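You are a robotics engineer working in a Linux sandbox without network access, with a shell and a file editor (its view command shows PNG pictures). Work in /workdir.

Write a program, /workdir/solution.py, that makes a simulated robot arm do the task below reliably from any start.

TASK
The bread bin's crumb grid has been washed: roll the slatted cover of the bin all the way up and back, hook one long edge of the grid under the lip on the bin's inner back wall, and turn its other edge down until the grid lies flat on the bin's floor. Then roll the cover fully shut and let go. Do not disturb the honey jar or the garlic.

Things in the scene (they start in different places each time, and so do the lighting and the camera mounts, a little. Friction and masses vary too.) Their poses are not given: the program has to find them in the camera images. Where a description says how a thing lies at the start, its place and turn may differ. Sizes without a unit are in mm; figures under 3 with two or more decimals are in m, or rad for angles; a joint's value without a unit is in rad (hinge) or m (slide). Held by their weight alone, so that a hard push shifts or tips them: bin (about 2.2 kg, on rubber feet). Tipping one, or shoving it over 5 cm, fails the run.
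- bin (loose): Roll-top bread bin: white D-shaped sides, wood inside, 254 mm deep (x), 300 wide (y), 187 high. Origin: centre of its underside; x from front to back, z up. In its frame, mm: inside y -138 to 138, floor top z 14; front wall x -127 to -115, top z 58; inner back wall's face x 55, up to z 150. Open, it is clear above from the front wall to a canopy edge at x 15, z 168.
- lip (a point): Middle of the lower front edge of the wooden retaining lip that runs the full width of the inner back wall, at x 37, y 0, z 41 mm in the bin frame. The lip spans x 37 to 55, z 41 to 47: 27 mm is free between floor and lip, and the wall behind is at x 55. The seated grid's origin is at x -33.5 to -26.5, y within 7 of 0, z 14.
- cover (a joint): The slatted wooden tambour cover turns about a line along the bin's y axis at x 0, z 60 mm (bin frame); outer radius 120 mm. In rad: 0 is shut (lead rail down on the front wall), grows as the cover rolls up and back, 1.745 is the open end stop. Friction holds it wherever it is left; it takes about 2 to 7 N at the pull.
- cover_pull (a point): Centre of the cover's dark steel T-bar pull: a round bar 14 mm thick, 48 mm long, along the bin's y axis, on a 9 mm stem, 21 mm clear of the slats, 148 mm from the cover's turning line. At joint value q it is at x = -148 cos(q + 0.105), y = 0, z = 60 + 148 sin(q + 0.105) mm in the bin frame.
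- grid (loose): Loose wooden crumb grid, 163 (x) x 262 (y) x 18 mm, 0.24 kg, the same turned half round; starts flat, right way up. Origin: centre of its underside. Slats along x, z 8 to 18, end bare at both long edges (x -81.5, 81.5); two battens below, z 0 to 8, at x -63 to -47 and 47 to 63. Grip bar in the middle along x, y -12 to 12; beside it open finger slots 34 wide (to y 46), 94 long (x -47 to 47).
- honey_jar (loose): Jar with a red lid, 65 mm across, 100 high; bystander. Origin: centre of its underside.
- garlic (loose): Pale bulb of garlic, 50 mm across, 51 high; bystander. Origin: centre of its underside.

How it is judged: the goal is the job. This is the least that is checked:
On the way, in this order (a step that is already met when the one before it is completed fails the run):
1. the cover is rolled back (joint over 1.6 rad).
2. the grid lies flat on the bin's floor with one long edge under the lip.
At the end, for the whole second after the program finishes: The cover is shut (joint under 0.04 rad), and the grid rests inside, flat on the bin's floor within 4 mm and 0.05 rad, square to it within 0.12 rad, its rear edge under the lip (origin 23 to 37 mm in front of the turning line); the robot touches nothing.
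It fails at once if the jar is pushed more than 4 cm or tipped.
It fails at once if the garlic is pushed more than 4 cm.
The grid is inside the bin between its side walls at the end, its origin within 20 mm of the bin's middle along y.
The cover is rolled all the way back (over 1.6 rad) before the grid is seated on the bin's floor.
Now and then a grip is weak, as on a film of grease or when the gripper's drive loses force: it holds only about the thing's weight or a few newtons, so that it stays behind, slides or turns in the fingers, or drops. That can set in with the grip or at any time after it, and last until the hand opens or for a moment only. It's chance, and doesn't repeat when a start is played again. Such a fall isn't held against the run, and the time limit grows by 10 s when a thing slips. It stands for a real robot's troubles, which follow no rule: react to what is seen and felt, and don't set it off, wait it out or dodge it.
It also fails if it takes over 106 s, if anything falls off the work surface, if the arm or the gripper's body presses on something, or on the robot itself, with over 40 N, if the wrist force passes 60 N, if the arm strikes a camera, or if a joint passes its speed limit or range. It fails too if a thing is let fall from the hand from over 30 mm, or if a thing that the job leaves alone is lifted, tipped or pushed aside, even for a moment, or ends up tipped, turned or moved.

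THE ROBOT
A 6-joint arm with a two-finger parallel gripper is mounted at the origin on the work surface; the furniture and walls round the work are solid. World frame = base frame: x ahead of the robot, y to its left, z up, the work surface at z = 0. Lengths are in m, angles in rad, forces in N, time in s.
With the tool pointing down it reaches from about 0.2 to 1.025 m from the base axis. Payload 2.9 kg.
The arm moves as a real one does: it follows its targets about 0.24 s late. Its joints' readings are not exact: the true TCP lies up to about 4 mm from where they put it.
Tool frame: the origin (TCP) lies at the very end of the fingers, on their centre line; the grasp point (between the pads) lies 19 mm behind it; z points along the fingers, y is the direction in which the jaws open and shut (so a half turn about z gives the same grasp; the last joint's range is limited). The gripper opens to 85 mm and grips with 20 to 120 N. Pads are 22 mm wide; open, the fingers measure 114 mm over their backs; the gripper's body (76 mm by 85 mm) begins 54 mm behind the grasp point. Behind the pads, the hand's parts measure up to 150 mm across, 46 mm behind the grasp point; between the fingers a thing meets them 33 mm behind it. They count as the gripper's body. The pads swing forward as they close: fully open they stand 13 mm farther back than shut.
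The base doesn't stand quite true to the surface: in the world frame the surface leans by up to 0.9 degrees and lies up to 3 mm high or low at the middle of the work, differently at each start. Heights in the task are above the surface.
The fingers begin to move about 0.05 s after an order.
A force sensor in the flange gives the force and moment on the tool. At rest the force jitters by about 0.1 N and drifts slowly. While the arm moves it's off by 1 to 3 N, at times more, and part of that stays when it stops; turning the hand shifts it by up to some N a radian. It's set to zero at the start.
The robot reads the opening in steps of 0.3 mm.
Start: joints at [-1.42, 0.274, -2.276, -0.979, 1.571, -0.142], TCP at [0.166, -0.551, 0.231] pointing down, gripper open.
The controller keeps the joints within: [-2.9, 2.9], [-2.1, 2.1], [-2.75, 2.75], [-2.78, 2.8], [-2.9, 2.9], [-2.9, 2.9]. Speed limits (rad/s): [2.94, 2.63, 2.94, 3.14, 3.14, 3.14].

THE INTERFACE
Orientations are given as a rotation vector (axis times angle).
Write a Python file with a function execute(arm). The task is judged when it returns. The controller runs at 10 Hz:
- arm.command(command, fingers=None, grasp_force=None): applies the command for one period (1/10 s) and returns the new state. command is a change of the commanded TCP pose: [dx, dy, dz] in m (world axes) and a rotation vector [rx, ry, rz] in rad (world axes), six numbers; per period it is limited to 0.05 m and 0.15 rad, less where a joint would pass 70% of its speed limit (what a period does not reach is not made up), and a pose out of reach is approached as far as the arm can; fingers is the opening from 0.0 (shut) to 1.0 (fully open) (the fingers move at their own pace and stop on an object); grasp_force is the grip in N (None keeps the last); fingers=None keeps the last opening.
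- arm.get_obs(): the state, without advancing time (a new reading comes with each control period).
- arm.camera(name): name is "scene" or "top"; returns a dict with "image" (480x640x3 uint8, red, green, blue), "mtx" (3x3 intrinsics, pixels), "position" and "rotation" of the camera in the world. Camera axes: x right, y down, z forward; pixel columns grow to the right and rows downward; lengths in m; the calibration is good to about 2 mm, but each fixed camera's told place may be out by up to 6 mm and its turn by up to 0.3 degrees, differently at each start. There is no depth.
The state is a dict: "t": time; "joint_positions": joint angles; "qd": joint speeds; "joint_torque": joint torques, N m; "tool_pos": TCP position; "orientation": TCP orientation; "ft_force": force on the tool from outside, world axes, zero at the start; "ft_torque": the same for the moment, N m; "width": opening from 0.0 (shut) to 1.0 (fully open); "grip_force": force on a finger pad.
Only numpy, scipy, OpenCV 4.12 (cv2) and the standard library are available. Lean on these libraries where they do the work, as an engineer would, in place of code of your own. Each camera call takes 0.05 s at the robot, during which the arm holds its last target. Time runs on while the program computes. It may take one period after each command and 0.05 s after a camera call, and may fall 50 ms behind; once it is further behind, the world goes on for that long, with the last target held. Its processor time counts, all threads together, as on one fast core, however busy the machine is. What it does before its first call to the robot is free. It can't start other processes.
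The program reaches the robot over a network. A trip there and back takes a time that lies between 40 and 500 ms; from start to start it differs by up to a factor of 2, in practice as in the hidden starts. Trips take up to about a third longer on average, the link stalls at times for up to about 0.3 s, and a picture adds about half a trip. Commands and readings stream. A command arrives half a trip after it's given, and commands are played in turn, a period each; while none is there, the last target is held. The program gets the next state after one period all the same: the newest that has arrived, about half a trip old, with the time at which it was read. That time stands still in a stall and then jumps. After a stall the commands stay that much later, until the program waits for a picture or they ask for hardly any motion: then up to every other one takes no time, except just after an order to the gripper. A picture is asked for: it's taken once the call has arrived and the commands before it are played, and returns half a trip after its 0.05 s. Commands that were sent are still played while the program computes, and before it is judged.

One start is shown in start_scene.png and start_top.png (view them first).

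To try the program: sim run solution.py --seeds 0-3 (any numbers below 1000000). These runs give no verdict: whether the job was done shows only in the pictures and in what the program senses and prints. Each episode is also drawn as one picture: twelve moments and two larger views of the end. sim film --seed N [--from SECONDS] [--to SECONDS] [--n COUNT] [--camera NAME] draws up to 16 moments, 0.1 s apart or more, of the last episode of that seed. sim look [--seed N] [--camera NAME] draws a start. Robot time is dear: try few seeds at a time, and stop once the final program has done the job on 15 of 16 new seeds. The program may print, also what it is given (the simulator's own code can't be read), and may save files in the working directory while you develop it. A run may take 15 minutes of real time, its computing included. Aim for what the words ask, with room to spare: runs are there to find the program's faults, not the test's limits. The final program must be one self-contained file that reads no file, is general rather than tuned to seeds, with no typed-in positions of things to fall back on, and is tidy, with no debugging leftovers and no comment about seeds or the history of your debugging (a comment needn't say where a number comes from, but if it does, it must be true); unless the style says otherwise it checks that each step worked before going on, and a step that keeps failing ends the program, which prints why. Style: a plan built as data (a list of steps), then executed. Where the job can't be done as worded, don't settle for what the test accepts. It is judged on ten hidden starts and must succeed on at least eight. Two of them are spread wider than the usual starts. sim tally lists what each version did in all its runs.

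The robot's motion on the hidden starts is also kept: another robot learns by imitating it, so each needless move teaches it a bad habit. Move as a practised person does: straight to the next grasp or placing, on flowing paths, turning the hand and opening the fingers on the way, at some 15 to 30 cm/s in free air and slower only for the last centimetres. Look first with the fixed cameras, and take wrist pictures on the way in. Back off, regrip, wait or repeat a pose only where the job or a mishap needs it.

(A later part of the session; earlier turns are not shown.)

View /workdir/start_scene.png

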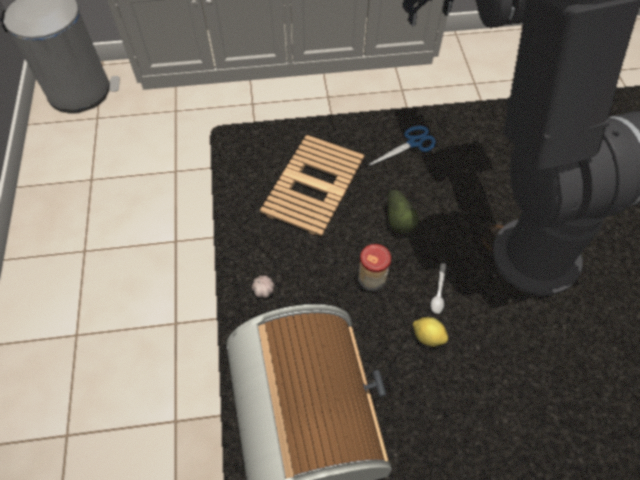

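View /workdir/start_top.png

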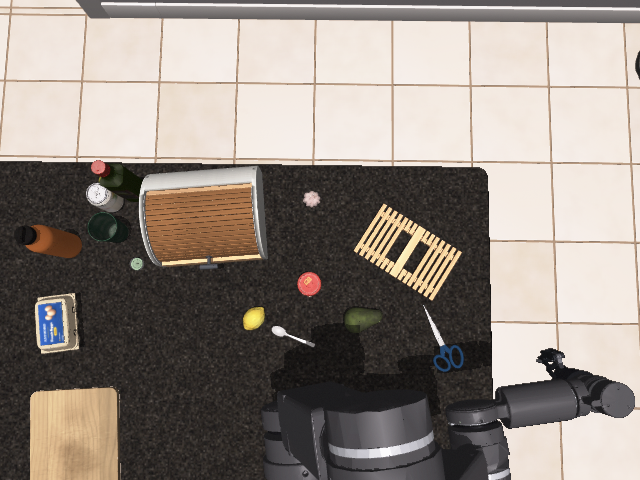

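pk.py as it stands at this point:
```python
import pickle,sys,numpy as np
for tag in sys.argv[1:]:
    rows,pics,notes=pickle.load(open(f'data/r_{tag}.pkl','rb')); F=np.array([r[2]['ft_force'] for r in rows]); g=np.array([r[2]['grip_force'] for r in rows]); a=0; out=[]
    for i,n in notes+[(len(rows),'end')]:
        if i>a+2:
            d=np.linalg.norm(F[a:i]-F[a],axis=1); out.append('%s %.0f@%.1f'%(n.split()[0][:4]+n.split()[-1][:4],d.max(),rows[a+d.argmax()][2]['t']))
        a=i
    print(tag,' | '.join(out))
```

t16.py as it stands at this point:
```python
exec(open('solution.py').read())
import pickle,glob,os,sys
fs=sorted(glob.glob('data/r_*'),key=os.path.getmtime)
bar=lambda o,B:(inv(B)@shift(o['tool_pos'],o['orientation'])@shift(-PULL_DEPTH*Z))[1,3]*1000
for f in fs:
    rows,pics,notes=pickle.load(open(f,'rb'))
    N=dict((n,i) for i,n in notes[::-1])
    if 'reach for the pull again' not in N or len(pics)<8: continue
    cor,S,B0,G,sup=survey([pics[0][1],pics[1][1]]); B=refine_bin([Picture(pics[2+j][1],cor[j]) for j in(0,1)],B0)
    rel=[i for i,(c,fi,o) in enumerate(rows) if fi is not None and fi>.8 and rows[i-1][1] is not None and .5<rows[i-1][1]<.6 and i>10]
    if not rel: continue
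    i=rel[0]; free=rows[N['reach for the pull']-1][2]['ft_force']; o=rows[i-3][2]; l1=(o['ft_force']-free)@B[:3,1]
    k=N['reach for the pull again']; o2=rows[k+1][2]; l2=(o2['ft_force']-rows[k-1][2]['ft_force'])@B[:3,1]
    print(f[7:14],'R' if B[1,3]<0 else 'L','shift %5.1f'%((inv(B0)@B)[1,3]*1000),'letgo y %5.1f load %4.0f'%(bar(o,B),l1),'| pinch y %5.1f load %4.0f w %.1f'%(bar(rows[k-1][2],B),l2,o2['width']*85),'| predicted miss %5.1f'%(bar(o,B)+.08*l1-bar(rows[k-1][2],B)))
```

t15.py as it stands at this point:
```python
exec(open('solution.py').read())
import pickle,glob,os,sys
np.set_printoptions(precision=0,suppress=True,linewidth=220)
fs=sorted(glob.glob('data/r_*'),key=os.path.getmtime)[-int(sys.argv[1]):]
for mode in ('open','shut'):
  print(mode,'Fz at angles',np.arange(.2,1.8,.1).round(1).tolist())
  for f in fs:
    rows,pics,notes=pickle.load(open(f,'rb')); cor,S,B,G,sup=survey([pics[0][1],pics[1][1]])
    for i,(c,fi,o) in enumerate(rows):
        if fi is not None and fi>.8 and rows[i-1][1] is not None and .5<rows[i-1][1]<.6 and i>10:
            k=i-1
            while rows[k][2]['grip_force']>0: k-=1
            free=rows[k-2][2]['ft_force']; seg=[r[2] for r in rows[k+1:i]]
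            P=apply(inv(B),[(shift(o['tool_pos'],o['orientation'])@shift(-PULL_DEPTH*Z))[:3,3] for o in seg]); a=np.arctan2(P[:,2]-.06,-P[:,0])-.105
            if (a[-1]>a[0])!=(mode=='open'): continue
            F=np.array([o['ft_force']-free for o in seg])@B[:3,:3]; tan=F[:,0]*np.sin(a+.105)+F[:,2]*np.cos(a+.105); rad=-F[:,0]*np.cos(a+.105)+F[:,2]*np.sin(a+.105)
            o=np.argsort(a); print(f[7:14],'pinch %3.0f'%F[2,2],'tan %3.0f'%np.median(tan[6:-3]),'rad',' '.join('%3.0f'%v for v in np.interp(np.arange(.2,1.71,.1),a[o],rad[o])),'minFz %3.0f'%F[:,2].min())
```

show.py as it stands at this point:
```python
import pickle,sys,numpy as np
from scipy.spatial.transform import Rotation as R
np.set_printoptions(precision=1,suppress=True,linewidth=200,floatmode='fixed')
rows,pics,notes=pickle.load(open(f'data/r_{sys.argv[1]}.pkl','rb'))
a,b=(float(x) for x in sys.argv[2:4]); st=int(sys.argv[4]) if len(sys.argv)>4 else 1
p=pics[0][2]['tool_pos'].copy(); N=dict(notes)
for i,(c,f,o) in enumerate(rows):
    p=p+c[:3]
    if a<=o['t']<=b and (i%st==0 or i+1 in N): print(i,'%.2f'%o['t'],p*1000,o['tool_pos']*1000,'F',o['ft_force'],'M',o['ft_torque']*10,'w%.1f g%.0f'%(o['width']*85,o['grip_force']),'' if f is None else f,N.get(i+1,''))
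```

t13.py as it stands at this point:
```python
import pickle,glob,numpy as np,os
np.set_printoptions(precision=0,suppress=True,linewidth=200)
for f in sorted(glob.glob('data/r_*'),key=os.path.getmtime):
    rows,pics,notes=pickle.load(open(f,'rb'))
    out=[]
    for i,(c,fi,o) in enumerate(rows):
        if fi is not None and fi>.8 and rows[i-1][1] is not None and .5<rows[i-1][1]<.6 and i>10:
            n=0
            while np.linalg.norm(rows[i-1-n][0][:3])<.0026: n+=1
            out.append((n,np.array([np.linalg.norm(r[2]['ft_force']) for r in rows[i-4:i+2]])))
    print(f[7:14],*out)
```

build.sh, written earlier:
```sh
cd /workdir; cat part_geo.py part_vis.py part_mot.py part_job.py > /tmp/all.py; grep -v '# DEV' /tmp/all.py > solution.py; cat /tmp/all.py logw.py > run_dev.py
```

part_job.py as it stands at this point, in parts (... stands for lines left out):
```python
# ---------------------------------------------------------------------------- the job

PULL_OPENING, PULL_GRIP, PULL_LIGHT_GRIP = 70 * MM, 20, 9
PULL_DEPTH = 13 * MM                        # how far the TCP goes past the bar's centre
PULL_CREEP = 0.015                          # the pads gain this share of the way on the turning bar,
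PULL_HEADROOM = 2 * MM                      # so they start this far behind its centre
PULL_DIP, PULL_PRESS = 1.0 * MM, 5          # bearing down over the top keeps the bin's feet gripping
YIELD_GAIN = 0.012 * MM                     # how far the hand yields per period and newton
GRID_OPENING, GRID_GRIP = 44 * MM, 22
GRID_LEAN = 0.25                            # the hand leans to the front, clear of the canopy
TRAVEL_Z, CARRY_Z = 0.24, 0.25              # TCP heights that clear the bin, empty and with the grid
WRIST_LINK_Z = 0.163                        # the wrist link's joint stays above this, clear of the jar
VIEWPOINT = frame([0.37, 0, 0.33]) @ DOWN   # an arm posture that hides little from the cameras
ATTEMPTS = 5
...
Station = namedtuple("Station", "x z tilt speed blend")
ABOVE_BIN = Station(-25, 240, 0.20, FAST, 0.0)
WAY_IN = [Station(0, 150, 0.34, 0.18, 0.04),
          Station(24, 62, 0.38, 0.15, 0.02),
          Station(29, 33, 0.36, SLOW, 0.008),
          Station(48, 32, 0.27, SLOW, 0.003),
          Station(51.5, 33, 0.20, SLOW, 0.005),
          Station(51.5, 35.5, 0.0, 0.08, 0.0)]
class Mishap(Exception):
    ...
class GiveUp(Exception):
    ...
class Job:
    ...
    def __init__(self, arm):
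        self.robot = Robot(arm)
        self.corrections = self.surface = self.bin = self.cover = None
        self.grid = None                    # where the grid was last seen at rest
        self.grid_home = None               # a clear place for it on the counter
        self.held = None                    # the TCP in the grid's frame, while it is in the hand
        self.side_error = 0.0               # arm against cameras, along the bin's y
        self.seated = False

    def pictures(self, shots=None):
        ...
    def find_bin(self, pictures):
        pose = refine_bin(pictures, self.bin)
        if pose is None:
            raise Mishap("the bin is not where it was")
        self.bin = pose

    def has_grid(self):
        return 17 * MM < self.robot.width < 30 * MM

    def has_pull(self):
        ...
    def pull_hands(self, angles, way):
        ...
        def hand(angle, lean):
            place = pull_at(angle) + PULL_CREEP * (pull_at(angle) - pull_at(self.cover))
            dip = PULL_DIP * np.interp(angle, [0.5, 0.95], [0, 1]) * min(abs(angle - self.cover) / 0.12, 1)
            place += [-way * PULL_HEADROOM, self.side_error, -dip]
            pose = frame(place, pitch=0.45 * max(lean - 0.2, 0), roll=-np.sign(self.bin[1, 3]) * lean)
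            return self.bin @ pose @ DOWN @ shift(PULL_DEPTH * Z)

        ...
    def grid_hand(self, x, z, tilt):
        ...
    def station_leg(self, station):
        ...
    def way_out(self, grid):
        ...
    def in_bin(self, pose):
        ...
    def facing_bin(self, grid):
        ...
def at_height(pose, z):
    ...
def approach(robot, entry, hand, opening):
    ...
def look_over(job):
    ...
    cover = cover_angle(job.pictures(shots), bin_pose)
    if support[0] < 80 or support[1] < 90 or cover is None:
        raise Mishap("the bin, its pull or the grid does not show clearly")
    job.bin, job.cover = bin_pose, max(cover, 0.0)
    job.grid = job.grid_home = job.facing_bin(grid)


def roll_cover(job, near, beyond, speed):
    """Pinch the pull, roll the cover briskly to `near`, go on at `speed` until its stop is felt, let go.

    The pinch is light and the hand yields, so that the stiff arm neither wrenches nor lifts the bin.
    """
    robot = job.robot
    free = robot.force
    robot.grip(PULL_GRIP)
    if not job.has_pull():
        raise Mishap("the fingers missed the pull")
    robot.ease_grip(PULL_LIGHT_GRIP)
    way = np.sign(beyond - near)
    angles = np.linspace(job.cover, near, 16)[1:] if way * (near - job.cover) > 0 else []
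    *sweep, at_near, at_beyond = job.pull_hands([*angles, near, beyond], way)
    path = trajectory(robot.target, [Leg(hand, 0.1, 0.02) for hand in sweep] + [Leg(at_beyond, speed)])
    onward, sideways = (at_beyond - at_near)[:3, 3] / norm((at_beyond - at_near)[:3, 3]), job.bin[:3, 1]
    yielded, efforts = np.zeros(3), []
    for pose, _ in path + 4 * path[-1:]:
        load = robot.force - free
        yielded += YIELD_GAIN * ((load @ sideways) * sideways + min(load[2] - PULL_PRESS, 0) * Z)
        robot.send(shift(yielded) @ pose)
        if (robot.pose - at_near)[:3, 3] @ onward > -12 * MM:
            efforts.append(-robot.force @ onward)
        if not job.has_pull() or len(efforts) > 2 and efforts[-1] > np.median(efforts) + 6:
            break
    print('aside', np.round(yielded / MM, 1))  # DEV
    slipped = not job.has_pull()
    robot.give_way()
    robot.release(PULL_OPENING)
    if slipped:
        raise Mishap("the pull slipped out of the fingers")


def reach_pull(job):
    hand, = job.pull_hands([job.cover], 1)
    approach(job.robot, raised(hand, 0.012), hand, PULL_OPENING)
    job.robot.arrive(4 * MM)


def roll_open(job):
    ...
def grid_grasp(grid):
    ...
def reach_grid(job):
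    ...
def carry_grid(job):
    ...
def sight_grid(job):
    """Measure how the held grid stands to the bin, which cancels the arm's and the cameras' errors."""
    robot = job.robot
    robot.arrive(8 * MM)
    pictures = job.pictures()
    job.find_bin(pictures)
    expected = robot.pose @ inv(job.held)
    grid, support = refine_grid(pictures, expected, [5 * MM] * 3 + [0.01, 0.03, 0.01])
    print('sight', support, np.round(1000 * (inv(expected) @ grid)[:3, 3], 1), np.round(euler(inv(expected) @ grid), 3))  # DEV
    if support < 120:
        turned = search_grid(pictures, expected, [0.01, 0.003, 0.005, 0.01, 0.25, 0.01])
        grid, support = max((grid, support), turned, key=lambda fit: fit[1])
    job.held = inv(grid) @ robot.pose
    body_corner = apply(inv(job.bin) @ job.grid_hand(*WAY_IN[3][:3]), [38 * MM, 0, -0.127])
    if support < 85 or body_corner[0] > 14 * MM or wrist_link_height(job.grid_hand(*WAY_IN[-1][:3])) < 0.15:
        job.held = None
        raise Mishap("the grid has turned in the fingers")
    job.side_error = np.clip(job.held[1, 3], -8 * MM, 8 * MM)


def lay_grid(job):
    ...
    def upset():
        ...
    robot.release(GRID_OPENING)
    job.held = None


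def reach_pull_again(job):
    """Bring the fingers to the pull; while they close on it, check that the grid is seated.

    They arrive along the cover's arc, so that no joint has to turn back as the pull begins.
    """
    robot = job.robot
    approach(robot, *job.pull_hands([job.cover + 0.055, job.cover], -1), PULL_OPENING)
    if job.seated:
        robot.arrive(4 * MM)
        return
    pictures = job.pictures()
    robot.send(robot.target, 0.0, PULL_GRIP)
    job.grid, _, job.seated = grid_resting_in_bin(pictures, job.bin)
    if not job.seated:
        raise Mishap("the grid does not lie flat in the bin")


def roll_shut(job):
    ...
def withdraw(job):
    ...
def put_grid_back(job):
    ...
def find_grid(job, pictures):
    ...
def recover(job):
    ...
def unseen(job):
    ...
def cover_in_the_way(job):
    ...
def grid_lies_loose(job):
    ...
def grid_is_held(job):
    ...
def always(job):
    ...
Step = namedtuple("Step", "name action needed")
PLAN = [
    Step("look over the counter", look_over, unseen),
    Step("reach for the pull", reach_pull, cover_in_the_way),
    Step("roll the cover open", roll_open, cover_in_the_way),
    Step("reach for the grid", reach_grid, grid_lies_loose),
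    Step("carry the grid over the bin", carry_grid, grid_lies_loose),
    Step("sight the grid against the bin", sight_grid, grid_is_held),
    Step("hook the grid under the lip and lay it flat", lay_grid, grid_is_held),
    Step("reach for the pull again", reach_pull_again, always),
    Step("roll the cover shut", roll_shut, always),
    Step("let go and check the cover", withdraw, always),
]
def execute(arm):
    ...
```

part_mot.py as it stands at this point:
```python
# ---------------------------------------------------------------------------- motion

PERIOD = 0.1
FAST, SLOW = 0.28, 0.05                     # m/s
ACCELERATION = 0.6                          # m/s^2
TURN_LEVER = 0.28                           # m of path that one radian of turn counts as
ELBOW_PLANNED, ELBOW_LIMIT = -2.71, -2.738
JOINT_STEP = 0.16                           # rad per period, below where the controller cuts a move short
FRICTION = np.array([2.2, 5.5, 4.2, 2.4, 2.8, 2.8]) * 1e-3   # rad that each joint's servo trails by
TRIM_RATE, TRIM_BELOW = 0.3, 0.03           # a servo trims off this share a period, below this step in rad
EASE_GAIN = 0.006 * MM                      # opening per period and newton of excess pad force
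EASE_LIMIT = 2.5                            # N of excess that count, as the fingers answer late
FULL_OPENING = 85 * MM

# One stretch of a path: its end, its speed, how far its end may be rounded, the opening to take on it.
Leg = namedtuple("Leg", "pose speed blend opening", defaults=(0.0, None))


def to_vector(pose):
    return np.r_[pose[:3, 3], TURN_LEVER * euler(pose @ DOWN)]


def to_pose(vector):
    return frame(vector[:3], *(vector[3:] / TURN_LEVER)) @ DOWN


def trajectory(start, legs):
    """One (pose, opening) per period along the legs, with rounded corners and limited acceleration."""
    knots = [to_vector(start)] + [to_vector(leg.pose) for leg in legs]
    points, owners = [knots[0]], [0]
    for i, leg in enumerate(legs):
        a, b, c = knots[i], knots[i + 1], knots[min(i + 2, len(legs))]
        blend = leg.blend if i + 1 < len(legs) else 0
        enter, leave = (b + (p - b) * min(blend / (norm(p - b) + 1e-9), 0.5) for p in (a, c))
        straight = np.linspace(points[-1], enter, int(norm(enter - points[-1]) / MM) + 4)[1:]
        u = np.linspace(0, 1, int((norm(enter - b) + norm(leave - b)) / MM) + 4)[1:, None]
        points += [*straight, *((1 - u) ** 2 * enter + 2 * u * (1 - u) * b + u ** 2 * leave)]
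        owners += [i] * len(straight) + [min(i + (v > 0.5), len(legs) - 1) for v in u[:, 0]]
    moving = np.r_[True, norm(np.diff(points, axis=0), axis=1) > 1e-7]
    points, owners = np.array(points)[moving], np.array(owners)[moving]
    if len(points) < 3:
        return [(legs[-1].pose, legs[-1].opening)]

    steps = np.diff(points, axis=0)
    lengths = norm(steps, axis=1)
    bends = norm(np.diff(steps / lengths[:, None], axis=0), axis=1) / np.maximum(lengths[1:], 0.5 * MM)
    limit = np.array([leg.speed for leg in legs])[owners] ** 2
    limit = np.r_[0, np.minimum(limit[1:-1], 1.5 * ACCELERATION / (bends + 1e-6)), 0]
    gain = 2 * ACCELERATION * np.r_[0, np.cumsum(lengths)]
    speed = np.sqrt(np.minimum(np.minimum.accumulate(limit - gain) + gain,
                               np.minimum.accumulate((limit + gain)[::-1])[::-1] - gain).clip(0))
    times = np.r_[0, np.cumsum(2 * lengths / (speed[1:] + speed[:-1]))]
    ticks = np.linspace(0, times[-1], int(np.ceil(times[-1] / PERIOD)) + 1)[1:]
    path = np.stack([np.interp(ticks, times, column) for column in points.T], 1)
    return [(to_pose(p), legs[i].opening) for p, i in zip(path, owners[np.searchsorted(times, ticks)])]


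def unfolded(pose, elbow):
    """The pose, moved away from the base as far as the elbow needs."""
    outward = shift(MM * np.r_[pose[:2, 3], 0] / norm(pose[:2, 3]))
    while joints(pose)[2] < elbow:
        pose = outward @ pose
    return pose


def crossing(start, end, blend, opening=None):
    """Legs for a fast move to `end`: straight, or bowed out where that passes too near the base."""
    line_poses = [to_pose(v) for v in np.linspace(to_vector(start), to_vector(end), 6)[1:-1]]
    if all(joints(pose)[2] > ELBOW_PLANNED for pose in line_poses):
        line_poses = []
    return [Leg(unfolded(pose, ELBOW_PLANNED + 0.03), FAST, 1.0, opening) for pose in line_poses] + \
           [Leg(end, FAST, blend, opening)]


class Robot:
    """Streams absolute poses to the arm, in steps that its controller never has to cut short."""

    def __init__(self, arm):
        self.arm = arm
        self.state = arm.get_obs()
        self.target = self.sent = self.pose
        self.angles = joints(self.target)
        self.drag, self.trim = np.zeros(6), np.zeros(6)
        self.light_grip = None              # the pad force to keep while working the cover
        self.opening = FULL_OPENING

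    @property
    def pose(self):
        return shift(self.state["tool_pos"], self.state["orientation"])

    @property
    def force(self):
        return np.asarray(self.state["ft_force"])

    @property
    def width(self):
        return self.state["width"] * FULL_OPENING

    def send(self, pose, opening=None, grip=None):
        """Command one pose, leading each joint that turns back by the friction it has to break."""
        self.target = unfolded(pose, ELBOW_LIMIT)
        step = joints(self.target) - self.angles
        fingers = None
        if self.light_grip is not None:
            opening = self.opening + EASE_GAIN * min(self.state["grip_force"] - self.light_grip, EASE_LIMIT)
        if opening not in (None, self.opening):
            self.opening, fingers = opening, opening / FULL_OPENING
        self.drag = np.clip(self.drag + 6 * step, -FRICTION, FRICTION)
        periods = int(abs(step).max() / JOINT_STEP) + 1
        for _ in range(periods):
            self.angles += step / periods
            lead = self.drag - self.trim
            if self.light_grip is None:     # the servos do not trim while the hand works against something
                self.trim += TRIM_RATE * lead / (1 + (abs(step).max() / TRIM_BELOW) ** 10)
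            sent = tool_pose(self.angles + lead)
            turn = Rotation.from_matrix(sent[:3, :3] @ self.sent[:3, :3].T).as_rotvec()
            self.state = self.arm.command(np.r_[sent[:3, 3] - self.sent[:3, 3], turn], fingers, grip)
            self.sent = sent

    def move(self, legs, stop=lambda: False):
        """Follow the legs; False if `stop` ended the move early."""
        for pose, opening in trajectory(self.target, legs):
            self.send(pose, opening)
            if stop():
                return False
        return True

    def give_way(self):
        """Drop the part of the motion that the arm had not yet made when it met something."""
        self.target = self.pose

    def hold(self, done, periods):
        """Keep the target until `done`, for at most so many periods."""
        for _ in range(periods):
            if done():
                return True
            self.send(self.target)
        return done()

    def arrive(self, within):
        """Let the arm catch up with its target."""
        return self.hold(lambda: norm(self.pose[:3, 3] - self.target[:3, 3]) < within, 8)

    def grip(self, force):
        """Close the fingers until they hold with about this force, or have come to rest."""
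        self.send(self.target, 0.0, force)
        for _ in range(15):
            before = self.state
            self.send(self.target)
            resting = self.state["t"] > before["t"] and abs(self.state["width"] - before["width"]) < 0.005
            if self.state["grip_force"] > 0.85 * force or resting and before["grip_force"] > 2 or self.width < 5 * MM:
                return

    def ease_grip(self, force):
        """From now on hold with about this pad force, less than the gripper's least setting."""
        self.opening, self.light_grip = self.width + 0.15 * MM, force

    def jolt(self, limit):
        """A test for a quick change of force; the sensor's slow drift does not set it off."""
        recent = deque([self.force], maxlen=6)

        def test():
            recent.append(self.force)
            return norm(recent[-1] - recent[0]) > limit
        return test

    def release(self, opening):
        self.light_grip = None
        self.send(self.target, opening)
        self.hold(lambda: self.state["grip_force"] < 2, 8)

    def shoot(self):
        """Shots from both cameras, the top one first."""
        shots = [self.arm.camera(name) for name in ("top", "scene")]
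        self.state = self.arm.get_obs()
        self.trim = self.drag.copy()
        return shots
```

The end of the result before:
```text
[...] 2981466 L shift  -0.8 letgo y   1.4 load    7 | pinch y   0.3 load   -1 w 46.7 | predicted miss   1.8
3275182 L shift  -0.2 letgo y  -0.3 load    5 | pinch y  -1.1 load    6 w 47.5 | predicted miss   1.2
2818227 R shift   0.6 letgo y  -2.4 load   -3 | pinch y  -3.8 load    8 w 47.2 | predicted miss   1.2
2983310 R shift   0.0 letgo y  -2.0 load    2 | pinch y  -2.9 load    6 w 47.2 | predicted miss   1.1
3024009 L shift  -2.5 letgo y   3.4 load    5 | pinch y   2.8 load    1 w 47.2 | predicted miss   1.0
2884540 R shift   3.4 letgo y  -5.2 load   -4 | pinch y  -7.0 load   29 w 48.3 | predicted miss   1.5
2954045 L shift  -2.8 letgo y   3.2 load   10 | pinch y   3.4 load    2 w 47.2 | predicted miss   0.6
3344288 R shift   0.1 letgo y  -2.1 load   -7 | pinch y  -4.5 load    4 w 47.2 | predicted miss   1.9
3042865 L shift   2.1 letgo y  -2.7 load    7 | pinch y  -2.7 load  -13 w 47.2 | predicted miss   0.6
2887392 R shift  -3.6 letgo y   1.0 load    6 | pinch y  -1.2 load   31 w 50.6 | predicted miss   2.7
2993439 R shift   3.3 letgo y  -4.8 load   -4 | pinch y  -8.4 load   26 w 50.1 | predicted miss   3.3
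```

```bash
cd /workdir; python3 - <<'E'
s=open('part_job.py').read()
s=s.replace('''        self.side_error = 0.0               # arm against cameras, along the bin's y
''','''        self.pull_felt = None               # where the fingers let go of the pull, until the bin is seen again
        self.side_error = 0.0               # the pull as felt against the pull as seen, along the bin's y
''')
s=s.replace('''        self.bin = pose

''','''        self.bin = pose
        if self.pull_felt is not None:
            self.side_error, self.pull_felt = np.clip(apply(inv(pose), self.pull_felt)[1], -7 * MM, 7 * MM), None

''')
s=s.replace("    job.side_error = np.clip(job.held[1, 3], -8 * MM, 8 * MM)\n","")
a=s.index("def roll_cover"); b=s.index("def reach_pull(")
s=s[:a]+'''def pinch_pull(job, way, free):
    """Close lightly on the bar's ends; if one pad bears on it alone, move over to its middle."""
    robot = job.robot

    def side_load():
        return (robot.force - free) @ job.bin[:3, 1]

    robot.grip(PULL_GRIP)
    if abs(side_load()) > 20:
        job.side_error += SIDE_COMPLIANCE * side_load()
        robot.send(*job.pull_hands([job.cover], way))
        robot.hold(lambda: abs(side_load()) < 15, 6)
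    if not job.has_pull():
        raise Mishap("the fingers missed the pull")
    robot.ease_grip(PULL_LIGHT_GRIP)


def roll_cover(job, near, beyond, speed):
    """Pinch the pull, roll the cover briskly to `near`, go on at `speed` until its stop is felt, let go.

    The pinch is light and the hand yields, so that the stiff arm neither wrenches nor lifts the bin.
    """
    robot = job.robot
    free, way = robot.force, np.sign(beyond - near)
    pinch_pull(job, way, free)
'''+s[s.index("    angles = np.linspace(job.cover, near, 16)"):b]+s[b:]
s=s.replace('''        raise Mishap("the pull slipped out of the fingers")
''','''        raise Mishap("the pull slipped out of the fingers")
    job.pull_felt = apply(robot.target, -PULL_DEPTH * Z)
''')
s=s.replace("YIELD_GAIN = 0.012","SIDE_COMPLIANCE = 0.08 * MM                 # how far the hand is off the bar's middle, per newton\nYIELD_GAIN = 0.012")
open('part_job.py','w').write(s)
s=open('part_mot.py').read()
s=s.replace('''        """Shots from both cameras, the top one first."""
        shots = [self.arm.camera(name) for name in ("top", "scene")]
        self.state = self.arm.get_obs()
        self.trim = self.drag.copy()
''','''        """Shots from both cameras, the top one first; meanwhile the servos settle on the target."""
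        if abs(self.drag - self.trim).max() > 1e-3:
            self.trim = self.drag.copy()
            self.send(self.target)
        shots = [self.arm.camera(name) for name in ("top", "scene")]
        self.state = self.arm.get_obs()
''')
open('part_mot.py','w').write(s)
E
sh build.sh; sim run run_dev.py --seeds 300,305,14,301 | grep -v '^    \. ' | tee /tmp/o.txt; set -- $(grep TAG /tmp/o.txt | awk '{print $2}'); python3 pk.py $@; python3 t16.py | tail -4; python3 t15.py 4; python3 show.py 2887392 22.4 24.6
```

```text
seed 300: ran (30.77 s, 0.57 s of it while the program computed)
  peaks (forces smoothed over 0.04 s; joint_speed as a share of its limit): {'wrist_N': 23.28, 'joint_speed': 0.48}
  printed:
    aside [ 0.2  1.8 -2.5]
    sight 174 [ 1.   0.5 -0.4] [-0.004  0.014  0.006]
    ways [105, 63, 70, 51, 60, 47, 41, 41, 42]
    aside [-0.  -0.3 -0.3]
    shut 0.16420424 0.00616633653014504
    Done: the grid is seated and the cover is shut.
    TAG 2887392
seed 305: ran (32.62 s, 0.55 s of it while the program computed)
  peaks (forces smoothed over 0.04 s; joint_speed as a share of its limit): {'wrist_N': 49.37, 'joint_speed': 0.45}
  printed:
    aside [-0.   0.7 -1.2]
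    sight 200 [ 6.1  6.2 -1.9] [ 0.001 -0.001  0.015]
    ways [109, 84, 86, 59, 67, 54, 60, 55, 49]
    aside [-0.   1.2 -0.3]
    shut 0.19019592 0.0014996956719461787
    Done: the grid is seated and the cover is shut.
    TAG 2993439
seed 14: ran (32.41 s, 0.7 s of it while the program computed)
  peaks (forces smoothed over 0.04 s; joint_speed as a share of its limit): {'wrist_N': 22.92, 'joint_speed': 0.47}
  printed:
    aside [-0.1  0.4 -1.6]
    sight 144 [-3.7  6.7 -0.4] [ 0.001  0.006 -0.   ]
    ways [88, 62, 62, 38, 51, 40, 32, 37, 25]
    aside [-0.1  1.  -0.3]
    shut 0.098822355 -0.005323460729849739
    Done: the grid is seated and the cover is shut.
    TAG 2884540
seed 301: ran (30.9 s, 0.66 s of it while the program computed)
  peaks (forces smoothed over 0.04 s; joint_speed as a share of its limit): {'wrist_N': 30.29, 'joint_speed': 0.38}
  printed:
    aside [-0.3  1.8 -2.7]
    sight 181 [ 1.5  1.6 -0.9] [ 0.011 -0.004  0.015]
    ways [66, 35, 58, 40, 39, 26, 28, 31, 24]
    aside [ 0.  -0.2 -0.3]
    shut 0.18057066 0.021494255484471377
    Done: the grid is seated and the cover is shut.
    TAG 3183181
seed 14 drawn, picture: /workdir/pics/film_105_14.png
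seed 300 drawn, picture: /workdir/pics/film_105_300.png
seed 301 drawn, picture: /workdir/pics/film_105_301.png
seed 305 drawn, picture: /workdir/pics/film_105_305.png
4 run
2887392 reacpull 3@2.9 | rollopen 24@7.5 | reacgrid 2@10.1 | carrbin 4@12.9 | sighbin 1@15.7 | hookflat 3@20.8 | reacagai 2@22.8 | rollshut 30@25.6 | letcove 2@28.7
2993439 reacpull 5@3.1 | rollopen 22@7.8 | reacgrid 4@11.8 | carrbin 4@15.5 | sighbin 1@16.7 | hookflat 4@21.9 | reacagai 2@24.2 | rollshut 45@26.0 | letcove 2@30.5
2884540 reacpull 2@3.4 | rollopen 21@8.1 | reacgrid 3@11.4 | carrbin 4@13.8 | sighbin 1@17.2 | hookflat 2@22.3 | reacagai 2@24.1 | rollshut 26@28.8 | letcove 2@30.1
3183181 reacpull 5@3.3 | rollopen 24@7.7 | reacgrid 6@11.5 | carrbin 6@12.7 | hookflat 3@20.9 | reacagai 2@23.0 | rollshut 36@25.6 | letcove 2@28.9
2884540 R shift   3.4 letgo y  -5.3 load   -4 | pinch y  -6.0 load   11 w 47.5 | predicted miss   0.3
2887392 R shift  -3.6 letgo y   1.0 load    6 | pinch y   0.8 load   15 w 47.2 | predicted miss   0.8
3183181 R shift  -3.5 letgo y   1.0 load    6 | pinch y   0.5 load   18 w 47.2 | predicted miss   0.9
2993439 R shift   3.3 letgo y  -4.8 load   -4 | pinch y  -5.1 load    2 w 47.5 | predicted miss   0.0
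open Fz at angles [0.2, 0.3, 0.4, 0.5, 0.6, 0.7, 0.8, 0.9, 1.0, 1.1, 1.2, 1.3, 1.4, 1.5, 1.6, 1.7]
2884540 pinch   3 tan  -4 rad  -5   3   3   6   9  11  12  11  12  10  -7  -4  -1   1   2   3 minFz  -8
2887392 pinch   4 tan  -4 rad   5  -2  -4  -6  -6  -5  -3  -1   1   7 -13   2   5   3   2   1 minFz -15
3183181 pinch   4 tan  -4 rad   6  -3  -4  -7  -5  -5  -4  -5  -7  -5 -16   2   9   4   1  -0 minFz -16
2993439 pinch   3 tan  -4 rad  -5  -5   4   4   8  12  13  13  15   3  -4   1   3   4   4   4 minFz  -6
shut Fz at angles [0.2, 0.3, 0.4, 0.5, 0.6, 0.7, 0.8, 0.9, 1.0, 1.1, 1.2, 1.3, 1.4, 1.5, 1.6, 1.7]
2884540 pinch  16 tan   6 rad   4   4   4   5   5   9  13  10  -2  19  15  12  11  12  13  17 minFz   1
2887392 pinch  14 tan   5 rad   6   6   6   6   6   7   8   8  -6   7   9   8   9  11  13  16 minFz  -4
3183181 pinch  21 tan   5 rad   6   7  10   6   7   8  10  13  -0   7   9  10  11  13  16  21 minFz  -4
2993439 pinch  10 tan   6 rad   5   5   5   6   7   7  12   6   5  25  22  23  25  28  31  35 minFz   2
203 22.40 [ 587.8 -328.5  205.8] [ 548.5 -329.7  237.4] F [0.6 1.8 0.7] M [-0.1  0.7 -0.3] w70.1 g0  
204 22.51 [ 587.8 -328.8  193.0] [ 565.6 -331.4  239.9] F [0.8 1.2 0.9] M [-0.1  0.3 -0.5] w70.1 g0  
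205 22.61 [ 585.2 -331.3  185.5] [ 578.0 -332.4  235.5] F [0.6 0.9 1.0] M [-0.1 -0.2 -0.3] w70.1 g0  
206 22.71 [ 582.7 -331.4  192.9] [ 583.4 -331.9  223.3] F [1.7 0.5 1.7] M [-0.1 -0.2 -0.4] w70.1 g0  
207 22.80 [ 580.0 -330.7  192.1] [ 583.0 -329.4  206.1] F [ 2.1  0.3 -0.7] M [ 0.3  0.3 -0.5] w70.1 g0  
208 22.90 [ 579.9 -329.5  188.1] [ 584.0 -330.3  194.2] F [ 1.3  1.2 -0.6] M [-0.3  0.1 -0.3] w70.1 g0  
209 23.59 [ 579.9 -329.5  188.1] [ 580.5 -329.7  188.6] F [ 1.9  1.4 -0.2] M [-0.1  0.2 -0.5] w70.1 g0 0.0 reach for the pull again
210 23.92 [ 579.9 -329.5  188.1] [ 579.8 -329.6  188.1] F [-3.9 16.4 13.3] M [30.5  9.5  0.4] w47.2 g22  
211 24.02 [ 579.9 -329.5  188.1] [ 579.8 -329.6  188.1] F [-3.4 17.1 13.8] M [32.4  8.8  0.5] w47.2 g22  
212 24.12 [ 577.0 -329.1  188.6] [ 579.8 -329.6  188.1] F [-3.5 17.2 13.7] M [32.4  8.9  0.5] w47.2 g22 0.5578193966111035 
213 24.21 [ 568.7 -328.1  189.9] [ 579.8 -329.6  188.1] F [-3.8 17.2 13.8] M [32.3  8.8  0.5] w47.2 g22 0.5579958671993388 
214 24.31 [ 559.0 -327.0  191.2] [ 579.8 -329.6  188.0] F [-2.4 16.6 15.1] M [31.2  6.8  0.1] w47.2 g22 0.5581723377875741 
215 24.42 [ 549.2 -326.0  192.2] [ 579.1 -329.3  188.2] F [11.0  8.0 10.7] M [ 15.3 -17.1  -1.7] w47.2 g21 0.5583488083758094 
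216 24.52 [ 539.4 -325.0  192.4] [ 575.3 -329.0  189.2] F [13.1  9.1 14.5] M [ 17.6 -22.3  -2.3] w47.2 g22 0.5585252789640447
```

```bash
cd /workdir; python3 show.py 2993439 24.4 28.5; python3 show.py 3183181 27 30; python3 show.py 3183181 5 6.6
```

```text
224 25.01 [ 539.1 -223.2  183.8] [ 539.9 -223.5  185.6] F [1.1 3.6 0.4] M [-0.7 -0.3  0.3] w70.1 g0 0.0 reach for the pull again
225 25.38 [ 539.1 -223.2  183.8] [ 539.3 -223.5  185.3] F [-3.4  5.9  8.7] M [6.2 8.4 1.6] w47.5 g19  
226 25.48 [ 539.1 -223.2  183.8] [ 539.3 -223.5  185.3] F [-3.7  5.9  8.8] M [6.2 8.4 1.7] w47.5 g19  
227 25.58 [ 537.0 -224.0  185.2] [ 539.3 -223.5  185.3] F [-3.5  5.6  8.7] M [6.3 8.3 1.6] w47.5 g19 0.5608404738944758 
228 25.68 [ 528.6 -224.0  186.6] [ 539.3 -223.5  185.3] F [-3.4  5.8  8.7] M [6.3 8.4 1.7] w47.5 g19 0.5610169444827111 
229 25.78 [ 518.8 -224.1  187.9] [ 539.3 -223.5  185.3] F [-3.6  5.7  8.7] M [6.3 8.4 1.6] w47.5 g19 0.5611934150709464 
230 25.88 [ 509.0 -224.1  188.9] [ 538.9 -223.8  185.2] F [11.1 13.5 15.3] M [ 22.6 -17.4  -4.1] w47.5 g20 0.5613698856591817 
231 25.98 [ 499.2 -224.1  189.2] [ 537.2 -224.0  185.2] F [19.3 20.6 44.7] M [ 48.2 -30.6  -8.2] w47.5 g22 0.561546356247417 
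232 26.08 [ 489.3 -223.9  188.9] [ 530.6 -223.7  185.4] F [14.5 16.4 31.4] M [ 35.4 -22.6  -5.2] w47.8 g17 0.5617228268356523 
233 26.18 [ 479.5 -223.8  188.0] [ 521.1 -223.4  186.1] F [12.7 13.9 29.5] M [ 29.4 -19.7  -3.5] w47.8 g17 0.5618992974238877 
234 26.28 [ 469.7 -223.7  186.4] [ 511.3 -223.3  186.7] F [10.4 12.5 28.2] M [ 26.7 -16.4  -2.1] w47.8 g16 0.5620757680121229 
235 26.38 [ 460.1 -223.6  184.1] [ 501.3 -223.3  186.8] F [ 8.5 14.2 26.7] M [ 27.6 -13.2  -1.3] w47.8 g16 0.5622522386003582 
236 26.49 [ 450.7 -223.5  181.3] [ 490.3 -223.2  186.1] F [ 6.5 13.8 25.4] M [26.0 -9.9 -0.3] w47.8 g16 0.5624287091885936 
237 26.58 [ 441.4 -223.4  177.8] [ 481.1 -223.2  185.1] F [ 5.6 12.5 23.6] M [24.5 -7.6  0.3] w47.8 g16 0.5626051797768289 
238 26.68 [ 431.7 -222.7  170.8] [ 471.1 -223.1  183.3] F [ 3.8 12.6 22.9] M [23.9 -5.2  0.9] w47.8 g15 0.5627816503650641 
239 26.78 [ 422.4 -222.1  164.1] [ 461.3 -223.0  180.9] F [ 1.8 13.5 22.1] M [23.1 -2.8  1.7] w47.8 g15 0.5629581209532994 
240 26.88 [ 414.0 -221.9  159.0] [ 451.6 -222.9  177.8] F [-0.3 12.6 23.7] M [23.9  1.1  2.5] w48.0 g15 0.5631345915415348 
241 26.98 [ 405.8 -221.7  153.4] [ 442.1 -222.8  173.8] F [-2.2 13.4 26.2] M [26.2  5.9  3.6] w48.0 g15 0.5633110621297701 
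242 27.09 [ 398.1 -221.4  147.3] [ 432.1 -222.7  169.7] F [4.7 8.1 6.7] M [ 9.5 -8.0  2.0] w48.0 g14 0.5634875327180053 
243 27.18 [ 390.8 -221.3  140.7] [ 424.2 -222.6  166.0] F [6.7 6.1 1.1] M [  3.2 -11.0   1.1] w48.0 g13 0.5636640033062407 
244 27.28 [ 384.0 -221.1  133.6] [ 415.9 -222.6  160.9] F [-0.2  8.5 12.0] M [12.0 -0.3  2.7] w48.0 g13 0.563840473894476 
245 27.39 [ 377.7 -220.9  126.0] [ 406.9 -222.5  154.5] F [-1.7  7.6 12.3] M [10.1  2.7  3.2] w48.0 g13 0.5640169444827113 
246 27.49 [ 371.9 -220.7  118.1] [ 399.1 -222.4  148.3] F [0.3 6.5 9.8] M [6.4 1.4 3.4] w48.0 g13 0.5641934150709467 
247 27.58 [ 366.6 -220.5  109.7] [ 392.5 -222.4  142.2] F [-0.3  5.4  8.0] M [5.7 1.8 3.3] w48.0 g13 0.5643698856591819 
248 27.69 [ 362.0 -220.3  101.1] [ 385.0 -222.3  134.5] F [-0.7  4.5  7.7] M [3.8 1.9 3.3] w48.0 g12 0.5645463562474172 
249 27.78 [ 357.9 -220.1   92.1] [ 379.2 -222.2  127.5] F [-1.0  4.3  6.8] M [2.3 2.1 3.2] w48.0 g12 0.5647228268356526 
250 27.88 [ 354.5 -219.9   82.9] [ 373.4 -222.1  119.6] F [-0.7  3.8  6.3] M [0.7 1.8 3.3] w48.0 g12 0.5648992974238879 
251 27.98 [ 351.6 -219.7   73.4] [ 368.1 -221.9  111.3] F [-0.8  3.2  6.4] M [-0.5  2.8  3.1] w48.0 g11 0.5650757680121231 
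252 28.08 [ 349.4 -219.4   63.8] [ 363.3 -221.8  102.6] F [-1.3  1.9  6.0] M [-2.1  3.9  3.6] w48.0 g11 0.5652506497060192 
253 28.18 [ 348.0 -219.3   56.2] [ 359.2 -221.7   93.7] F [-2.5  1.4  5.5] M [-3.6  5.1  3.9] w48.0 g11 0.565409471657661 
254 28.28 [ 347.7 -219.3   53.9] [ 355.6 -221.6   84.5] F [-2.0  0.6  6.0] M [-5.4  4.8  3.6] w48.0 g11 0.5655532759210283 
255 28.39 [ 347.6 -219.3   53.0] [ 352.4 -221.4   74.3] F [-0.7 -1.9  4.2] M [-9.7  2.0  2.9] w48.0 g11 0.5656820578890328 
256 28.49 [ 347.5 -219.3   52.2] [ 350.2 -221.1   65.3] F [ 1.9 -5.4  2.9] M [-17.0  -2.7   2.1] w48.0 g11 0.5658028265524954 
246 27.06 [ 422.7 -319.9   53.7] [ 424.9 -318.6   77.3] F [  2.1 -11.2   4.3] M [-18.3   3.0  -2.0] w47.5 g9 0.5595131267631075 
247 27.16 [ 423.5 -320.8   53.2] [ 422.7 -318.9   68.2] F [  3.5 -12.4   3.5] M [-18.7  -0.5  -1.9] w47.5 g9 0.5595289753460905 
248 27.25 [ 423.4 -321.0   52.3] [ 421.4 -318.9   61.6] F [  5.0 -11.6   2.4] M [-17.9  -3.8  -1.9] w47.5 g9 0.5595447734562109 
249 27.35 [ 423.3 -321.1   51.3] [ 420.8 -318.9   57.7] F [  6.2 -11.0   2.3] M [-16.4  -5.1  -1.8] w47.5 g9 0.559561738106365 
250 27.46 [ 423.3 -321.2   50.4] [ 420.5 -319.0   55.8] F [ 4.5 -7.6  2.8] M [-10.5  -2.0  -1.8] w47.5 g9 0.5595763633338163 
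251 27.55 [ 423.2 -321.3   49.5] [ 420.4 -319.1   54.9] F [ 3.8 -7.0  2.6] M [-8.2 -0.9 -1.8] w47.5 g9 0.5595718708640708 
252 27.66 [ 423.1 -321.3   48.5] [ 420.3 -319.1   53.9] F [ 5.4 -7.0  3.0] M [-8.8 -3.5 -1.9] w47.5 g9 0.5595603174633158 
253 27.75 [ 423.1 -321.4   47.6] [ 420.3 -319.3   53.3] F [-0.1 -0.1 18.6] M [ 4.0  6.6 -1.6] w47.5 g10 0.5595456291913304 
254 27.85 [ 420.5 -317.6   52.2] [ 420.4 -319.3   52.7] F [ 3.5  0.9 19.2] M [ 5.5  0.7 -1.8] w47.5 g10 0.823529411764706 
255 27.96 [ 420.4 -318.1   52.5] [ 420.3 -319.3   51.8] F [ 2.9  0.3 19.8] M [ 4.7  1.3 -1.8] w47.5 g10  
256 28.06 [ 420.4 -318.4   52.7] [ 420.4 -319.3   50.8] F [ 2.8  3.3 20.1] M [10.4  1.9 -1.7] w47.5 g10  
257 28.16 [ 420.4 -318.7   52.9] [ 419.9 -318.9   49.4] F [ 3.8 -1.6  0.0] M [ 0.4  0.2 -1.7] w58.3 g0  roll the cover shut
258 28.26 [ 420.4 -318.9   55.9] [ 419.7 -319.0   49.3] F [ 3.8 -2.0  1.1] M [-0.1  0.1 -1.5] w69.8 g0  
259 28.36 [ 420.3 -319.0   64.5] [ 419.3 -317.9   48.3] F [ 4.0 -1.6 -0.2] M [ 0.1  0.2 -1.5] w70.1 g0  
260 28.45 [ 420.3 -319.0   78.9] [ 419.6 -318.2   49.7] F [ 3.9 -1.6  0.0] M [-0.1  0.1 -1.5] w70.1 g0  
261 28.56 [ 420.3 -319.0   97.4] [ 420.3 -318.9   51.9] F [ 3.8 -1.4  0.0] M [ 0.0  0.2 -1.5] w70.1 g0  
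262 28.66 [ 423.8 -322.6  114.0] [ 420.6 -319.3   54.0] F [ 3.7 -1.6 -0.3] M [ 0.1  0.2 -1.4] w70.1 g0  
263 28.76 [ 423.8 -322.6  122.7] [ 421.0 -319.7   58.7] F [ 3.2 -1.5 -0.6] M [ 0.0  0.1 -1.4] w70.1 g0  
264 28.86 [ 423.4 -322.2  125.3] [ 421.1 -319.8   68.1] F [ 4.0 -1.6 -0.8] M [-0.0  0.2 -1.5] w70.1 g0  
265 28.95 [ 420.3 -319.2  123.3] [ 421.2 -319.9   80.9] F [ 3.1 -1.8  0.1] M [ 0.1  0.4 -1.3] w70.1 g0  let go and check the cover
43 5.07 [ 456.8 -313.3  148.0] [ 436.2 -315.1  116.8] F [ 3.6  2.8 -6.9] M [ 8.9  2.1 -0.6] w47.2 g17 0.5556806722689076 
44 5.17 [ 463.4 -312.0  155.3] [ 441.5 -314.9  126.4] F [ 5.7  1.8 -8.8] M [ 7.4 -1.1 -1.1] w47.2 g16 0.5558571428571428 
45 5.26 [ 470.4 -310.6  162.2] [ 446.4 -314.0  133.9] F [ 5.2  1.1 -8.4] M [ 5.5 -0.2 -1.2] w47.2 g16 0.5560336134453782 
46 5.37 [ 477.9 -309.2  168.5] [ 452.6 -312.8  142.3] F [ 3.8  1.1 -7.1] M [ 5.2  1.2 -1.1] w47.2 g15 0.5562100840336135 
47 5.47 [ 485.8 -307.7  174.3] [ 459.0 -311.6  149.8] F [ 3.1  1.2 -6.5] M [ 5.0  2.2 -1.0] w47.2 g15 0.5563865546218488 
48 5.57 [ 494.0 -306.1  179.6] [ 465.8 -310.4  156.8] F [ 2.5  1.1 -6.6] M [ 4.8  3.6 -1.0] w47.2 g14 0.556563025210084 
49 5.67 [ 502.5 -304.5  184.4] [ 473.1 -309.0  163.3] F [ 2.0  1.2 -5.5] M [ 5.0  5.2 -0.9] w47.2 g14 0.5567394957983194 
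50 5.76 [ 511.4 -302.8  188.6] [ 480.1 -307.7  168.8] F [ 1.1  0.7 -5.2] M [ 5.2  6.8 -1.0] w47.2 g13 0.5569159663865547 
51 5.87 [ 520.4 -301.2  192.2] [ 489.4 -306.1  175.2] F [ 2.1  3.2 -6.6] M [ 8.6  4.5 -0.8] w47.2 g13 0.55709243697479 
52 5.97 [ 528.6 -298.5  188.6] [ 498.3 -304.6  180.5] F [ 2.2  2.8 -7.7] M [ 8.2  4.3 -0.9] w47.5 g12 0.5572689075630253 
53 6.07 [ 538.1 -296.8  190.8] [ 507.4 -302.9  185.3] F [ 3.1  2.4 -8.6] M [ 7.7  2.8 -0.9] w47.5 g11 0.5574453781512606 
54 6.16 [ 547.7 -295.0  192.4] [ 516.1 -301.5  188.8] F [ 0.4  5.4 -4.0] M [11.9  8.0 -1.0] w47.5 g11 0.557612356100964 
55 6.26 [ 557.4 -293.2  193.4] [ 525.3 -299.8  192.5] F [  5.3   0.1 -16.0] M [ 1.8 -1.0 -1.0] w47.5 g10 0.55777786006637 
56 6.37 [ 567.2 -291.5  193.6] [ 535.8 -298.0  195.8] F [  2.8   1.6 -10.6] M [ 5.0  3.9 -0.9] w47.5 g10 0.5578389366099815 
57 6.47 [ 577.0 -289.7  193.1] [ 546.1 -296.3  197.0] F [-5.1 13.5 13.3] M [30.7 15.8 -0.2] w47.5 g12 0.5578910236196359 
58 6.57 [ 586.7 -287.8  192.2] [ 556.1 -294.4  197.8] F [-1.9 10.7  8.7] M [22.3 11.9 -0.8] w47.5 g11 0.5580674942078713
```

```bash
cd /workdir; python3 - <<'E'
s=open('part_job.py').read()
s=s.replace(" * min(abs(angle - self.cover) / 0.12, 1)","").replace("PULL_DEPTH = 13 * MM","PULL_DEPTH = 12 * MM")
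s=s.replace('''        self.seated = False
''','''        self.pinch = 0.0                    # the opening that holds the pull lightly, once it is known
        self.seated = False
''',1)
s=s.replace("    robot.grip(PULL_GRIP)\n","    robot.grip(PULL_GRIP, job.pinch)\n").replace("robot.send(robot.target, 0.0, PULL_GRIP)","robot.send(robot.target, job.pinch, PULL_GRIP)")
s=s.replace('''        raise Mishap("the fingers missed the pull")
    robot.ease_grip(PULL_LIGHT_GRIP)
''','''        job.pinch = 0.0
        raise Mishap("the fingers missed the pull")
    job.pinch = job.pinch or robot.width + 0.15 * MM
    robot.ease_grip(PULL_LIGHT_GRIP, job.pinch)
''')
s=s.replace('''        raise Mishap("the pull slipped''','''        job.pinch = 0.0
        raise Mishap("the pull slipped''')
s=s.replace('''    They arrive along the cover's arc, so that no joint has to turn back as the pull begins.
''','''    They arrive along the cover's arc, so that the pull begins without a jerk that lifts the bin.
''')
open('part_job.py','w').write(s)
s=open('part_mot.py').read()
s=s.replace("def grip(self, force):","def grip(self, force, opening=0.0):").replace("self.send(self.target, 0.0, force)","self.send(self.target, opening, force)")
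s=s.replace("def ease_grip(self, force):","def ease_grip(self, force, opening):").replace("self.width + 0.15 * MM, force","opening, force")
s=s.replace('"""From now on hold with about this pad force, less than the gripper\'s least setting."""','"""Starting from this opening, hold with about this pad force, below the gripper\'s least setting."""')
open('part_mot.py','w').write(s)
E
sed -i 's/< 0.028/< 0.033/' part_vis.py
sh build.sh; sim run run_dev.py --seeds 305,301,214,2 | grep -v '^    \. ' | tee /tmp/o.txt; set -- $(grep TAG /tmp/o.txt | awk '{print $2}'); python3 pk.py $@; python3 t15.py 4; python3 t13.py | tail -4; python3 show.py 2993439 24.4 26.8
```

```text
seed 305: ran (32.77 s, 0.68 s of it while the program computed)
  peaks (forces smoothed over 0.04 s; joint_speed as a share of its limit): {'wrist_N': 35.15, 'joint_speed': 0.45}
  printed:
    aside [-0.   0.6 -1.1]
    sight 202 [ 6.   6.2 -1.8] [ 0.001 -0.     0.015]
    ways [106, 80, 82, 58, 71, 44, 61, 53, 45]
    aside [-0.   0.9 -0.3]
    shut 0.1913349 0.0012719455619642323
    Done: the grid is seated and the cover is shut.
    TAG 2993439
seed 301: ran (31.4 s, 0.61 s of it while the program computed)
  peaks (forces smoothed over 0.04 s; joint_speed as a share of its limit): {'wrist_N': 30.77, 'joint_speed': 0.38}
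  printed:
    aside [-0.3  1.9 -2.6]
    sight 179 [ 1.5  1.6 -0.8] [ 0.01  -0.003  0.015]
    ways [69, 34, 51, 45, 42, 28, 26, 26, 24]
    aside [-0.1  0.3 -0.3]
    shut 0.18105441 0.021536369037707732
    Done: the grid is seated and the cover is shut.
    TAG 3183181
seed 214: ran (32.27 s, 0.65 s of it while the program computed)
  peaks (forces smoothed over 0.04 s; joint_speed as a share of its limit): {'wrist_N': 24.8, 'joint_speed': 0.47}
  printed:
    aside [-0.3  2.1 -2.1]
    sight 206 [-0.1 -3.6 -3.5] [ 0.004 -0.01  -0.001]
    ways [110, 59, 56, 48, 47, 45, 40, 38, 32]
    aside [-0.1  0.4 -0.7]
    shut 0.16633189 -0.0035723347390868264
    Done: the grid is seated and the cover is shut.
    TAG 2954045
seed 2: ran (37.99 s, 0.65 s of it while the program computed)
  peaks (forces smoothed over 0.04 s; joint_speed as a share of its limit): {'wrist_N': 34.78, 'joint_speed': 0.46}
  printed:
    aside [-0.1 -0.7 -2.1]
    14.7 s, carry the grid over the bin: the grid slipped out of the fingers
    stayed 239
    sight 171 [ 4.2  1.7 -2.1] [-0.     0.013 -0.   ]
    ways [124, 68, 65, 47, 58, 54, 45, 38, 31]
    aside [ 0.3  1.8 -0.4]
    shut 0.15340185 -0.0032969432858391853
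    Done: the grid is seated and the cover is shut.
    TAG 3042865
seed 2 drawn, picture: /workdir/pics/film_109_2.png
seed 214 drawn, picture: /workdir/pics/film_109_214.png
seed 301 drawn, picture: /workdir/pics/film_109_301.png
seed 305 drawn, picture: /workdir/pics/film_109_305.png
4 run
2993439 reacpull 4@3.3 | rollopen 20@7.7 | reacgrid 4@11.3 | carrbin 4@16.1 | sighbin 1@16.9 | hookflat 3@22.0 | reacagai 3@24.3 | rollshut 27@28.8 | letcove 1@30.4
3183181 reacpull 5@3.6 | rollopen 23@7.7 | reacgrid 6@11.5 | carrbin 6@15.8 | hookflat 3@21.0 | reacagai 2@23.0 | rollshut 40@26.2 | letcove 2@29.5
2954045 reacpull 10@4.9 | rollopen 26@9.1 | reacgrid 5@12.5 | carrbin 4@16.4 | sighbin 1@17.3 | hookflat 2@19.2 | reacagai 3@24.2 | rollshut 21@29.4 | letcove 2@30.0
3042865 reacpull 4@4.8 | rollopen 21@9.0 | reacgrid 3@12.2 | reacgrid 3@14.5 | carrbin 4@19.9 | sighbin 1@22.6 | hookflat 3@27.9 | reacagai 2@29.9 | rollshut 34@31.7 | letcove 1@35.7
open Fz at angles [0.2, 0.3, 0.4, 0.5, 0.6, 0.7, 0.8, 0.9, 1.0, 1.1, 1.2, 1.3, 1.4, 1.5, 1.6, 1.7]
3183181 pinch   4 tan  -4 rad   6  -2  -4  -6  -4  -4  -3  -4  -5  -1 -15   1   7   4   1   1 minFz -16
2954045 pinch   4 tan  -4 rad  -4  10   8   7   5   1  -0  -1  -0   8 -11  -2  -0  -1  -1  -0 minFz -12
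2993439 pinch   3 tan  -4 rad  -5  -5   3   3   8  10  13  12  15   3  -2   2   5   4   4   5 minFz  -6
3042865 pinch   3 tan  -5 rad  14   7   2   0   0   0   2   3   3   4   2 -10  -4  -0  -0   0 minFz -12
shut Fz at angles [0.2, 0.3, 0.4, 0.5, 0.6, 0.7, 0.8, 0.9, 1.0, 1.1, 1.2, 1.3, 1.4, 1.5, 1.6, 1.7]
3183181 pinch  23 tan   5 rad   5   5   5   4   5   8  11  13  -4  -0   8   9  12  14  17  25 minFz  -5
2954045 pinch   2 tan   4 rad   3   3   3   3   2   3   4   3  -9   4   4   1   1   3   3   5 minFz  -7
2993439 pinch  22 tan   6 rad   6   6   6   7   8   9  12   5  10  22  19  18  20  22  24  30 minFz   2
3042865 pinch   3 tan   6 rad   2   3   3   3   3   3   5   9   9  -1  16  15  18  22  25  33 minFz  -0
3183181 (8, array([ 4., 11., 10., 19., 21.,  5.])) (9, array([ 9.,  8.,  9., 19., 20., 20.]))
2954045 (7, array([ 3.,  3.,  2., 18., 23., 26.])) (9, array([ 9., 12., 17., 23., 26., 27.]))
2993439 (9, array([ 5.,  4.,  3., 16., 20., 20.])) (13, array([ 4.,  4.,  4., 20., 25., 29.]))
3042865 (7, array([ 9.,  9.,  9., 22., 21., 21.])) (9, array([ 9., 10.,  7., 13., 21., 21.]))
224 25.09 [ 539.1 -223.4  183.8] [ 540.0 -223.9  185.8] F [1.1 3.6 0.4] M [-0.7 -0.3  0.3] w70.1 g0 0.5606640033062404 reach for the pull again
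225 25.53 [ 539.1 -223.4  183.8] [ 539.4 -223.8  184.8] F [-4.7 13.4 20.3] M [25.6 11.0  2.0] w48.0 g13  
226 25.63 [ 539.1 -223.4  183.8] [ 539.4 -223.8  184.8] F [-4.8 13.2 20.1] M [25.7 11.0  2.0] w48.0 g13  
227 25.73 [ 536.4 -223.7  184.7] [ 539.4 -223.8  184.8] F [-4.7 13.2 20.2] M [25.7 11.0  2.1] w48.0 g13 0.5608404738944758 
228 25.83 [ 528.2 -223.7  186.5] [ 539.4 -223.8  184.8] F [-4.7 13.3 20.1] M [25.6 11.1  2.0] w48.0 g13 0.5610169444827111 
229 25.93 [ 518.5 -223.6  188.2] [ 539.4 -223.8  184.8] F [-4.7 13.4 20.2] M [25.6 11.0  2.0] w48.0 g13 0.5611934150709464 
230 26.03 [ 508.6 -223.6  189.2] [ 539.0 -223.8  184.7] F [ 8.6 15.1 28.0] M [ 32.4 -11.4  -3.3] w48.0 g14 0.5613698856591817 
231 26.13 [ 498.8 -223.5  189.5] [ 535.9 -223.6  183.5] F [15.2 17.7 28.1] M [ 36.9 -23.9  -6.4] w48.0 g14 0.561546356247417 
232 26.24 [ 488.9 -223.4  189.3] [ 527.8 -223.2  183.6] F [13.5 13.2 26.1] M [ 28.0 -20.8  -4.5] w48.0 g14 0.5617228268356523 
233 26.33 [ 479.1 -223.3  188.3] [ 519.5 -223.1  184.9] F [12.3 10.3 23.8] M [ 21.1 -18.0  -2.5] w48.0 g14 0.5618992974238877 
234 26.43 [ 469.3 -223.3  186.7] [ 509.9 -223.0  185.8] F [ 8.8  6.9 18.8] M [ 12.4 -14.6  -1.1] w48.0 g13 0.5620757680121229 
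235 26.54 [ 459.7 -223.3  184.5] [ 499.6 -223.0  186.0] F [ 8.1  9.3 20.0] M [ 15.8 -12.0  -0.3] w48.0 g13 0.5622522386003582 
236 26.63 [ 450.3 -223.2  181.7] [ 490.7 -223.0  185.7] F [ 7.3  8.1 19.9] M [ 14.7 -10.7   0.0] w48.0 g13 0.5624287091885936 
237 26.74 [ 441.0 -223.1  178.2] [ 480.0 -223.0  184.6] F [ 5.6  8.3 17.6] M [14.0 -8.7  0.5] w48.0 g13 0.5626051797768289
```

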